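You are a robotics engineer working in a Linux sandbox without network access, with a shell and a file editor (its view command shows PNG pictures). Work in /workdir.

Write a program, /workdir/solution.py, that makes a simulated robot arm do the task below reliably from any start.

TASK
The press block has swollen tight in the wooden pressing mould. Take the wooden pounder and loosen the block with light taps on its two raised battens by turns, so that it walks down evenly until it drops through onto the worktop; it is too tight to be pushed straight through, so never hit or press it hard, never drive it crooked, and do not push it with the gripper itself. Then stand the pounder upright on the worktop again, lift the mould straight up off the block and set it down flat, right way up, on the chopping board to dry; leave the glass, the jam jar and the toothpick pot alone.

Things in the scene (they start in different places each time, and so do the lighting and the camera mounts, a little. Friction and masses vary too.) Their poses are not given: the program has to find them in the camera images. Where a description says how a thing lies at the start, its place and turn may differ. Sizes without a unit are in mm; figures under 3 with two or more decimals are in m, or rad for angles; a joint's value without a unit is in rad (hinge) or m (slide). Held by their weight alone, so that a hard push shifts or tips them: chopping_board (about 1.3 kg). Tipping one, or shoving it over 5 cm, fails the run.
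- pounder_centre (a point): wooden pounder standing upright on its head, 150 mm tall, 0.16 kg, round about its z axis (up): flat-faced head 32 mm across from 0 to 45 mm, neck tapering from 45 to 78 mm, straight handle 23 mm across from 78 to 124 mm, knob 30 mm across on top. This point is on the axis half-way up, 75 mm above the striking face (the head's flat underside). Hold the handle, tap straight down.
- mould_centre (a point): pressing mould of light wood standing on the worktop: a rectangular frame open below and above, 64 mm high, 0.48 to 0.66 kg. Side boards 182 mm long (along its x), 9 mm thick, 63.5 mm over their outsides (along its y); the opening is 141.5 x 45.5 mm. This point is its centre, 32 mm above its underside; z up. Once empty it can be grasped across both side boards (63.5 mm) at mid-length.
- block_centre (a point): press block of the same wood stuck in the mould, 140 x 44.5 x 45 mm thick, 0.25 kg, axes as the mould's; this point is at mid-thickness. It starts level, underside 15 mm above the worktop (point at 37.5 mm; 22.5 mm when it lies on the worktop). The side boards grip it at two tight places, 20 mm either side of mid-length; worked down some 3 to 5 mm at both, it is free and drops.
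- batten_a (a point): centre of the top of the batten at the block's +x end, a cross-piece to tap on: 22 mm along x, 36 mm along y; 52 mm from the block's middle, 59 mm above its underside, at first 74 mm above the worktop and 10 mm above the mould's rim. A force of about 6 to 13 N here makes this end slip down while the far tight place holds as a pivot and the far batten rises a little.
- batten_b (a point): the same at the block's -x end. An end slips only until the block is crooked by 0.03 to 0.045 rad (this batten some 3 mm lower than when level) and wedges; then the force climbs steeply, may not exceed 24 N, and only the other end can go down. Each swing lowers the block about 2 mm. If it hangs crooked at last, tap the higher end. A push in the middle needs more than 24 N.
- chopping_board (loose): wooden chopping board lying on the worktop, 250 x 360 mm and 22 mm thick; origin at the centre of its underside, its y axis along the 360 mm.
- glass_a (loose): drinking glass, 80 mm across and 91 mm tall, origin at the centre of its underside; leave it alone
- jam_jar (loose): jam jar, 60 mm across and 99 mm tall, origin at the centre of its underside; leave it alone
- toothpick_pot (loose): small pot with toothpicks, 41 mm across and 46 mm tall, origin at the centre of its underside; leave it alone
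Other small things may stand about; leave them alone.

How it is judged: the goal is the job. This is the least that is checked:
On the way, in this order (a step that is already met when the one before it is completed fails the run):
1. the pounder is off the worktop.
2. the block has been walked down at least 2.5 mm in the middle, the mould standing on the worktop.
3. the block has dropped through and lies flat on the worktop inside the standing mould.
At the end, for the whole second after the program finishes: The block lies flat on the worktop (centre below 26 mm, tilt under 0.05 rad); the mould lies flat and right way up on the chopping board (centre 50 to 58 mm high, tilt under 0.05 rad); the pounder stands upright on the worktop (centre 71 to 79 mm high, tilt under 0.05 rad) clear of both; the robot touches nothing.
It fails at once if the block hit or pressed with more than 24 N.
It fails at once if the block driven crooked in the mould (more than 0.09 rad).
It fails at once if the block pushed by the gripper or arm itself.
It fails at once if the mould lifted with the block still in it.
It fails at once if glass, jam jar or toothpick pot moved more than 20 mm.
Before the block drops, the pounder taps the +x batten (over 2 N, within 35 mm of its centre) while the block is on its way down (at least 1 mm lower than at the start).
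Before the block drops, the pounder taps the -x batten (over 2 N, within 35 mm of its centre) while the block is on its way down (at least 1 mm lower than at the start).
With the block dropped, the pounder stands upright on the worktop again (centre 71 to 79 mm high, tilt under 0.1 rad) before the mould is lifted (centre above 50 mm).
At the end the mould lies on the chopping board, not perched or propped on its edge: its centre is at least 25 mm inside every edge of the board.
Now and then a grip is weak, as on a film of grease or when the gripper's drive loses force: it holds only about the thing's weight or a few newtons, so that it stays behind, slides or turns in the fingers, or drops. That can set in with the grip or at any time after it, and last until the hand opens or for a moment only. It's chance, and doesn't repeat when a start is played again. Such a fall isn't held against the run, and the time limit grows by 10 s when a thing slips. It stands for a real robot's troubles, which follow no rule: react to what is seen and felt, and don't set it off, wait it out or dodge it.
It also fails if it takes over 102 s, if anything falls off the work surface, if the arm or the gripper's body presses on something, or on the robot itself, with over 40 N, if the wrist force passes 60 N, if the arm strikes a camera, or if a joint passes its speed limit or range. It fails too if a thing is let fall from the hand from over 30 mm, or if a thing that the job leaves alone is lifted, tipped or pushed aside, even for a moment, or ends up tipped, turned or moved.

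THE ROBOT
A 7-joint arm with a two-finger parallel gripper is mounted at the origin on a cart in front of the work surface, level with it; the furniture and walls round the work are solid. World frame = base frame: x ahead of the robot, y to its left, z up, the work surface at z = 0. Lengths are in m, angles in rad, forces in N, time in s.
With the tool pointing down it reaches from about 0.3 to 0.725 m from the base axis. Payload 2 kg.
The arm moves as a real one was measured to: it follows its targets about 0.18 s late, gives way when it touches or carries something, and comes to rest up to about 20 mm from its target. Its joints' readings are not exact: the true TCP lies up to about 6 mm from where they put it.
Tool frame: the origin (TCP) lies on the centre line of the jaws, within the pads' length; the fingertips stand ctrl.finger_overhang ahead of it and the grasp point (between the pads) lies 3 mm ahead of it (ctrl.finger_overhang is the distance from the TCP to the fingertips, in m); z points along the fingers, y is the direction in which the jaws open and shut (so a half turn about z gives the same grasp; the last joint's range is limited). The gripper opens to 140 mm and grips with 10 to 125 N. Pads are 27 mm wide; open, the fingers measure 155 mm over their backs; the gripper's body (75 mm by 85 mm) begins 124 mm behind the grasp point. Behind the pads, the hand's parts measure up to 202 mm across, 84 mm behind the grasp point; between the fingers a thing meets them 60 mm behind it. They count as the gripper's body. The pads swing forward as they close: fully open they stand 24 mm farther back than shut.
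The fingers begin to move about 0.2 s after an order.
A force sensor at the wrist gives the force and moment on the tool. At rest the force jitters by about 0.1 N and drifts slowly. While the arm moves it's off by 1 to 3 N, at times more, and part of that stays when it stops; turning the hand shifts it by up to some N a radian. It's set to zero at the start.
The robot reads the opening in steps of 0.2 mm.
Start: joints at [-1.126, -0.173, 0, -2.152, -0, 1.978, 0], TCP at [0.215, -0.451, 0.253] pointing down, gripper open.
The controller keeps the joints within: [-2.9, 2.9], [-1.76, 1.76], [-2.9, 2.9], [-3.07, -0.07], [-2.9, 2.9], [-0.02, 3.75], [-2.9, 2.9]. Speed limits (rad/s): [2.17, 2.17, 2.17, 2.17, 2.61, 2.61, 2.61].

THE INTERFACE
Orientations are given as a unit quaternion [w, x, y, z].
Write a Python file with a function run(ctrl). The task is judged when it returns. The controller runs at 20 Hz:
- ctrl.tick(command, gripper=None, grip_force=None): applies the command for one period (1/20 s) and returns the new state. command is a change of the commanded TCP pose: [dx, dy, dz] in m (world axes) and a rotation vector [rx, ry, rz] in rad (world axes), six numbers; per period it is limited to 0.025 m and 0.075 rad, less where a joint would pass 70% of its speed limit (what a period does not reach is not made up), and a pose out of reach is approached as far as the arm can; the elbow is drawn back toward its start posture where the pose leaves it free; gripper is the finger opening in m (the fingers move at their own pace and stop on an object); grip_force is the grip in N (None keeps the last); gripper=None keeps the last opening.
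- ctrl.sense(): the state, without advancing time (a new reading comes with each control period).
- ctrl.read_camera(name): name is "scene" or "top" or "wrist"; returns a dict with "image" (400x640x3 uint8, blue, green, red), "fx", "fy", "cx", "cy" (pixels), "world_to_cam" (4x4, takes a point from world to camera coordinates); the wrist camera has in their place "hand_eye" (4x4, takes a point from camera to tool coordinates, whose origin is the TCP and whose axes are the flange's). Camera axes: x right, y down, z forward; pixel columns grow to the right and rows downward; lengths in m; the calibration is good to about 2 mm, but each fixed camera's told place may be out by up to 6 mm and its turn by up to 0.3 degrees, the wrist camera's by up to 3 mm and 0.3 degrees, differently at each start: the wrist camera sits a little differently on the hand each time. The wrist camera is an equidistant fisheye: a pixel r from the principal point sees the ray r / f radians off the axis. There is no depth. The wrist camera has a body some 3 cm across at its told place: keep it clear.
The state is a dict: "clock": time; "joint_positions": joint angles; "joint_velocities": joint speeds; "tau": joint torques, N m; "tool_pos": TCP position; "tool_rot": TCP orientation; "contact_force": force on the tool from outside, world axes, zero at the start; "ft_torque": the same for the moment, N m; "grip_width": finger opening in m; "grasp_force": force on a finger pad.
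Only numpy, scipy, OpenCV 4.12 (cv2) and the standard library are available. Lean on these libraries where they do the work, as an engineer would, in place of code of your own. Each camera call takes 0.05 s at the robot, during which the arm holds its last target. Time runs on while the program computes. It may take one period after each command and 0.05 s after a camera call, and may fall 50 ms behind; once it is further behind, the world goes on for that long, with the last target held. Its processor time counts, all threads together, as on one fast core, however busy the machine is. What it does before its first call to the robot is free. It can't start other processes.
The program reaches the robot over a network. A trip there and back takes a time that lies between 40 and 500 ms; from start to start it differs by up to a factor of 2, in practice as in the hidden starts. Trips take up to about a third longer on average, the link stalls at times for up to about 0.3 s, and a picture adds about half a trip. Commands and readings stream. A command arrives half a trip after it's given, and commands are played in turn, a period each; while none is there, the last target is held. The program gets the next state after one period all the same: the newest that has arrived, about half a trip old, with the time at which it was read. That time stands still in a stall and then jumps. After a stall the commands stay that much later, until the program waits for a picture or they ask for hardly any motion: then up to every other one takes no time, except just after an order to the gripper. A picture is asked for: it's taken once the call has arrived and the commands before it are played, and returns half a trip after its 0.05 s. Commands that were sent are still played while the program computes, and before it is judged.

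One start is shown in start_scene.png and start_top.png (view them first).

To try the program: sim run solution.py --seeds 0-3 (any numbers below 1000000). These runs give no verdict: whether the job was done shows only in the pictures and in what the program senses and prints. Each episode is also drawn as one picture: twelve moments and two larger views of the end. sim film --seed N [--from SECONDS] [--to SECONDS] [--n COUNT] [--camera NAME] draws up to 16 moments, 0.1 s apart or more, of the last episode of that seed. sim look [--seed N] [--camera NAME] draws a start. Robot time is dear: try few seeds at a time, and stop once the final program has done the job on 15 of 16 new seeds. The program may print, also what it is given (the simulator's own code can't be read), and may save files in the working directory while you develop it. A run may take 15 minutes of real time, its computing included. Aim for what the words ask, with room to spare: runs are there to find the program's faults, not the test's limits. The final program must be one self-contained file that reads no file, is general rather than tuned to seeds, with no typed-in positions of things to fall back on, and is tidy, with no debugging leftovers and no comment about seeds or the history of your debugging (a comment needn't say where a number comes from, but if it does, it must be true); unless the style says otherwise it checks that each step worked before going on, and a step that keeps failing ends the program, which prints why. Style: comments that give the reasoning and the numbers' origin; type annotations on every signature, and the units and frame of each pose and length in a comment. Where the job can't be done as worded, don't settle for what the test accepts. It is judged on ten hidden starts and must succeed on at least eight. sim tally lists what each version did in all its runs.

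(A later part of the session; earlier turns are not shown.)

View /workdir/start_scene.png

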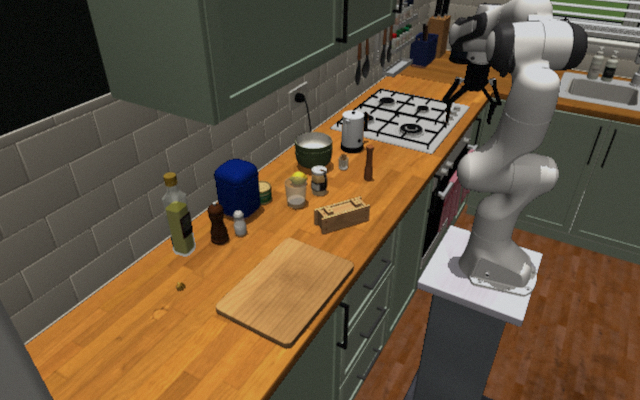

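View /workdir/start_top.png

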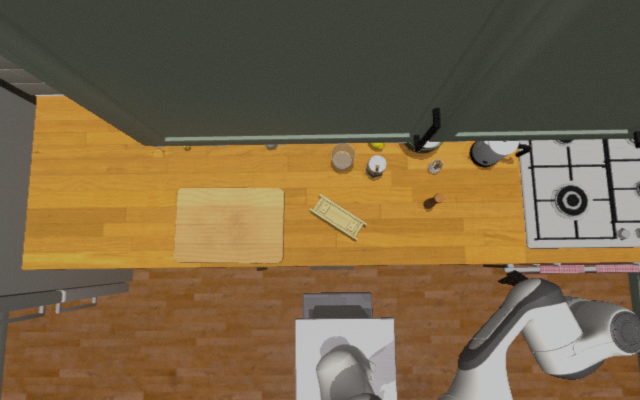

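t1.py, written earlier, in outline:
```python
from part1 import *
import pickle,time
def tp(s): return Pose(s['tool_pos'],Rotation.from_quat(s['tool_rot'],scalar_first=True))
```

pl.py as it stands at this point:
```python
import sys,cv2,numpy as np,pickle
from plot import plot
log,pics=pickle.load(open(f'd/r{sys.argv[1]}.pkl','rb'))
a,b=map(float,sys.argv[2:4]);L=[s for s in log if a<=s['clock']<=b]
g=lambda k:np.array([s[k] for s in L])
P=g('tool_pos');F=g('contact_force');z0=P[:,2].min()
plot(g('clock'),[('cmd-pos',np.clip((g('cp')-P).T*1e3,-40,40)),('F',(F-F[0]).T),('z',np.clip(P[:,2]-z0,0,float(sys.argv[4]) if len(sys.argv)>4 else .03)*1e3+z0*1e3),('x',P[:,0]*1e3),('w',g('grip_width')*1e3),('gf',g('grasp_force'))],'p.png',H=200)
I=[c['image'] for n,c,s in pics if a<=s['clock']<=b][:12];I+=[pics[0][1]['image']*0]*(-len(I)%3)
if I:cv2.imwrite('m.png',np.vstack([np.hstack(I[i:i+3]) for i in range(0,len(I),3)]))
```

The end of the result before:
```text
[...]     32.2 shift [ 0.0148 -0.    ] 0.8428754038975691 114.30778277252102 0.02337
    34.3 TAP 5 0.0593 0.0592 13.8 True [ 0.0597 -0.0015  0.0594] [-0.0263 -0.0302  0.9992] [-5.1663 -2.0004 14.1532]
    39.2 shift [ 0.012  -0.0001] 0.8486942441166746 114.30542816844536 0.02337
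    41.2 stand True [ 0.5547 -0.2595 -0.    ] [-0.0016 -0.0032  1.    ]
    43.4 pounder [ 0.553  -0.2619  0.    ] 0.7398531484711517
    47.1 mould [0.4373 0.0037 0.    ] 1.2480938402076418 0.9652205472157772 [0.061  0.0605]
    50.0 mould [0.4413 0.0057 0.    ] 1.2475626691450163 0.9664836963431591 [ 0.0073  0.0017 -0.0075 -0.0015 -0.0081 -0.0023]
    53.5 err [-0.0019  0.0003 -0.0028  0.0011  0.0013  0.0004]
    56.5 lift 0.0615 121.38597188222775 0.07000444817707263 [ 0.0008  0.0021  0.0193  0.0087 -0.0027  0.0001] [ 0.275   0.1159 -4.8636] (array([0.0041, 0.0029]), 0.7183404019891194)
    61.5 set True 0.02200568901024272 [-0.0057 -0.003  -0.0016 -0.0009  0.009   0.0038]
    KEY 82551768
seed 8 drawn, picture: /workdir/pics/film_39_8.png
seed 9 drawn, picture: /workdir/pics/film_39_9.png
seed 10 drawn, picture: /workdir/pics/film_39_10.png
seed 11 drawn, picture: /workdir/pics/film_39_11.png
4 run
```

```bash
cd /workdir; cat > t4.py <<'E'
from t1 import *
rows=[]
for sd,k in((9,2),(9,3),(9,5),(9,10),(8,2),(11,2)):
    log,pics=pickle.load(open(f'd/r{sd}.pkl','rb'));n,c,s=pics[k];V=View(c,tp(s));im=c['image']
    g=lambda x:cv2.cvtColor(np.uint8(np.clip(x,0,1)*255),8)[60:330,240:420]
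    lg=np.log(cv2.GaussianBlur(im.astype(np.float32),(0,0),.7)+.5)
    print(sd,k,'pounder',im[165:185,322:332].reshape(-1,3).mean(0),'top',np.median(im[60:100,380:420].reshape(-1,3),0),V.blue[165:185,322:332].mean()*100)
    rows.append(np.vstack([im[60:330,240:420],g(V.brown/2+.5),g(V.blue+.2),g(lg[...,1]-lg[...,2]+.8)]))
cv2.imwrite('m.png',cv2.resize(np.hstack(rows),None,fx=1.3,fy=1.3))
for sd in (8,9,10,11):
    log,pics=pickle.load(open(f'd/r{sd}.pkl','rb'));F=np.array([s['contact_force'] for s in log]);t=np.array([s['clock'] for s in log])
    from scipy.ndimage import percentile_filter
    from scipy.signal import find_peaks
    d=np.linalg.norm(F-np.median(F[80:],0),axis=1);print(sd,[(round(t[i],1).item(),round(d[i],1).item()) for i in find_peaks(d,8,distance=20)[0]])
E
python3 t4.py; cp m.png m2.png; python3 pl.py 8 20 60 .04
```

View /workdir/m2.png

View /workdir/p.png

```text
9 2 pounder [ 31.3  70.5 107.9] top [ 43. 136. 206.] 15.84356
9 3 pounder [ 32.   71.5 109.7] top [ 29.  89. 134.] 17.113533
9 5 pounder [ 37.4  76.3 115.6] top [ 50. 154. 229.] 18.802217
9 10 pounder [ 33.3  72.2 110.2] top [ 33. 101. 150.] 17.97234
8 2 pounder [ 34.1  68.5 111.1] top [ 39. 122. 182.] 29.181946
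11 2 pounder [ 41.9 123.9 186.6] top [ 46. 135. 206.] -2.8100688
8 [(14.1, 13.6), (19.4, 17.9), (23.4, 15.9), (27.6, 16.4), (31.7, 17.5), (50.9, 37.5), (59.0, 9.6)]
9 [(13.3, 15.4), (18.4, 15.1), (22.3, 14.6), (25.9, 13.0), (29.5, 10.3), (32.9, 9.0)]
10 [(14.1, 15.1), (17.8, 16.1), (21.0, 9.7), (22.0, 15.3), (25.4, 14.2), (29.6, 17.9)]
11 [(14.5, 14.8), (18.5, 15.4), (23.0, 15.9), (26.7, 13.4), (30.6, 13.2), (34.6, 15.6), (61.8, 8.7)]
```

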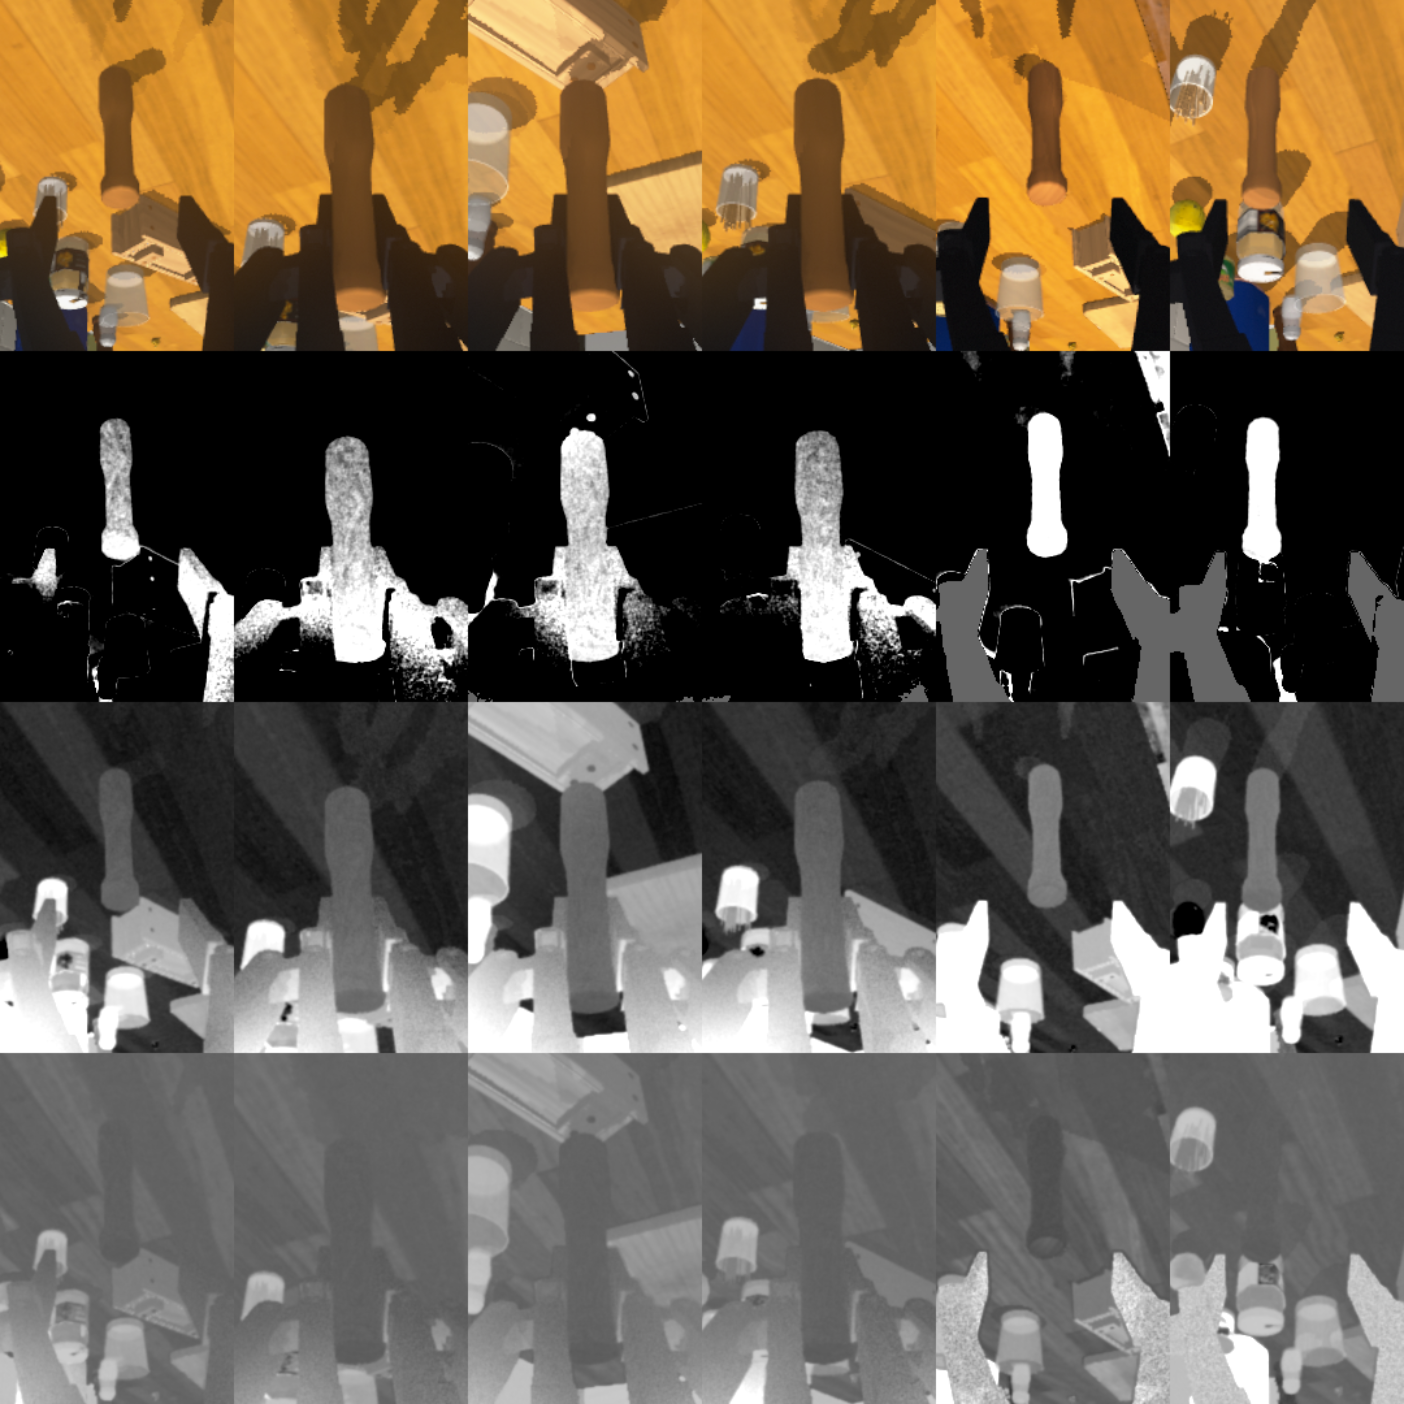

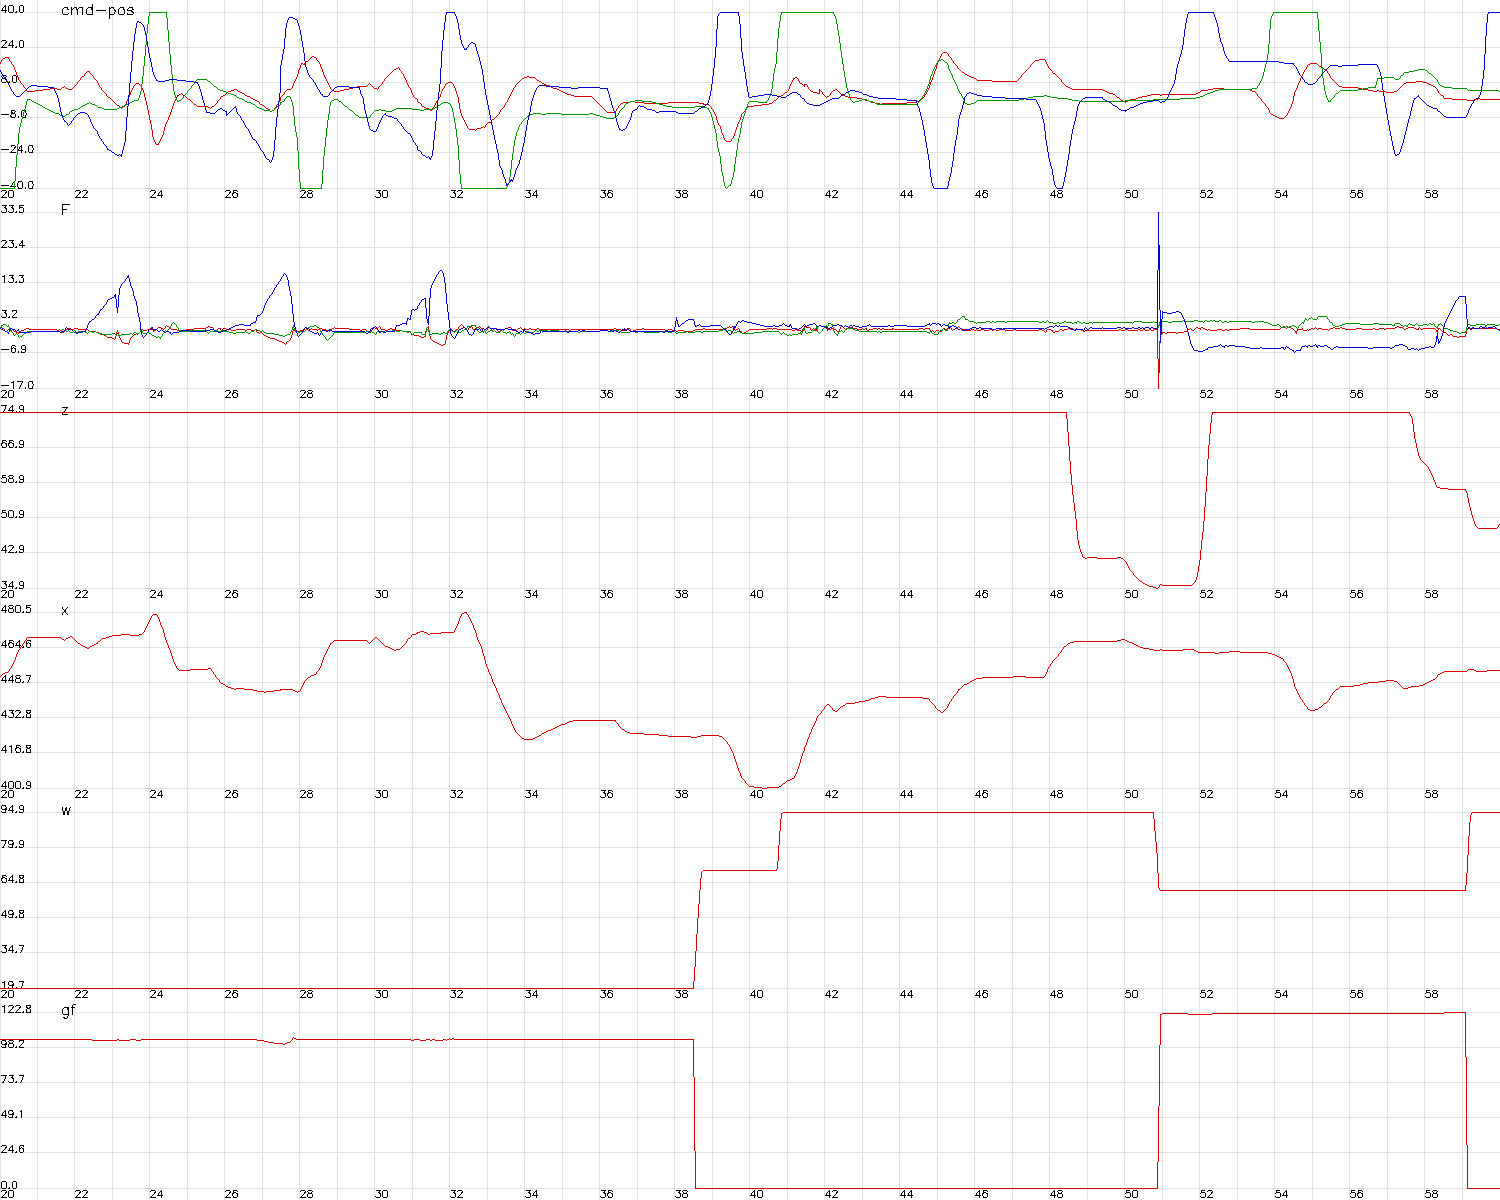

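```bash
cd /workdir; cat > t5.py <<'E'
import cv2,numpy as np,pickle
I=[pickle.load(open(f'd/s{i}.pkl','rb'))['wrist']['image'] for i in range(16)]
g=lambda x:np.uint8(255*(x/255.)**.5)
cv2.imwrite('m.png',np.vstack([np.hstack([cv2.resize(g(x),(480,300)) for x in I[i:i+4]]) for i in range(0,16,4)]))
log,pics=pickle.load(open('d/r9.pkl','rb'))
cv2.imwrite('p.png',np.vstack([np.hstack([g(pics[k][1]['image']) for k in ks]) for ks in((2,3),(12,13),(14,15))]))
E
python3 t5.py
```

View /workdir/m.png

View /workdir/p.png

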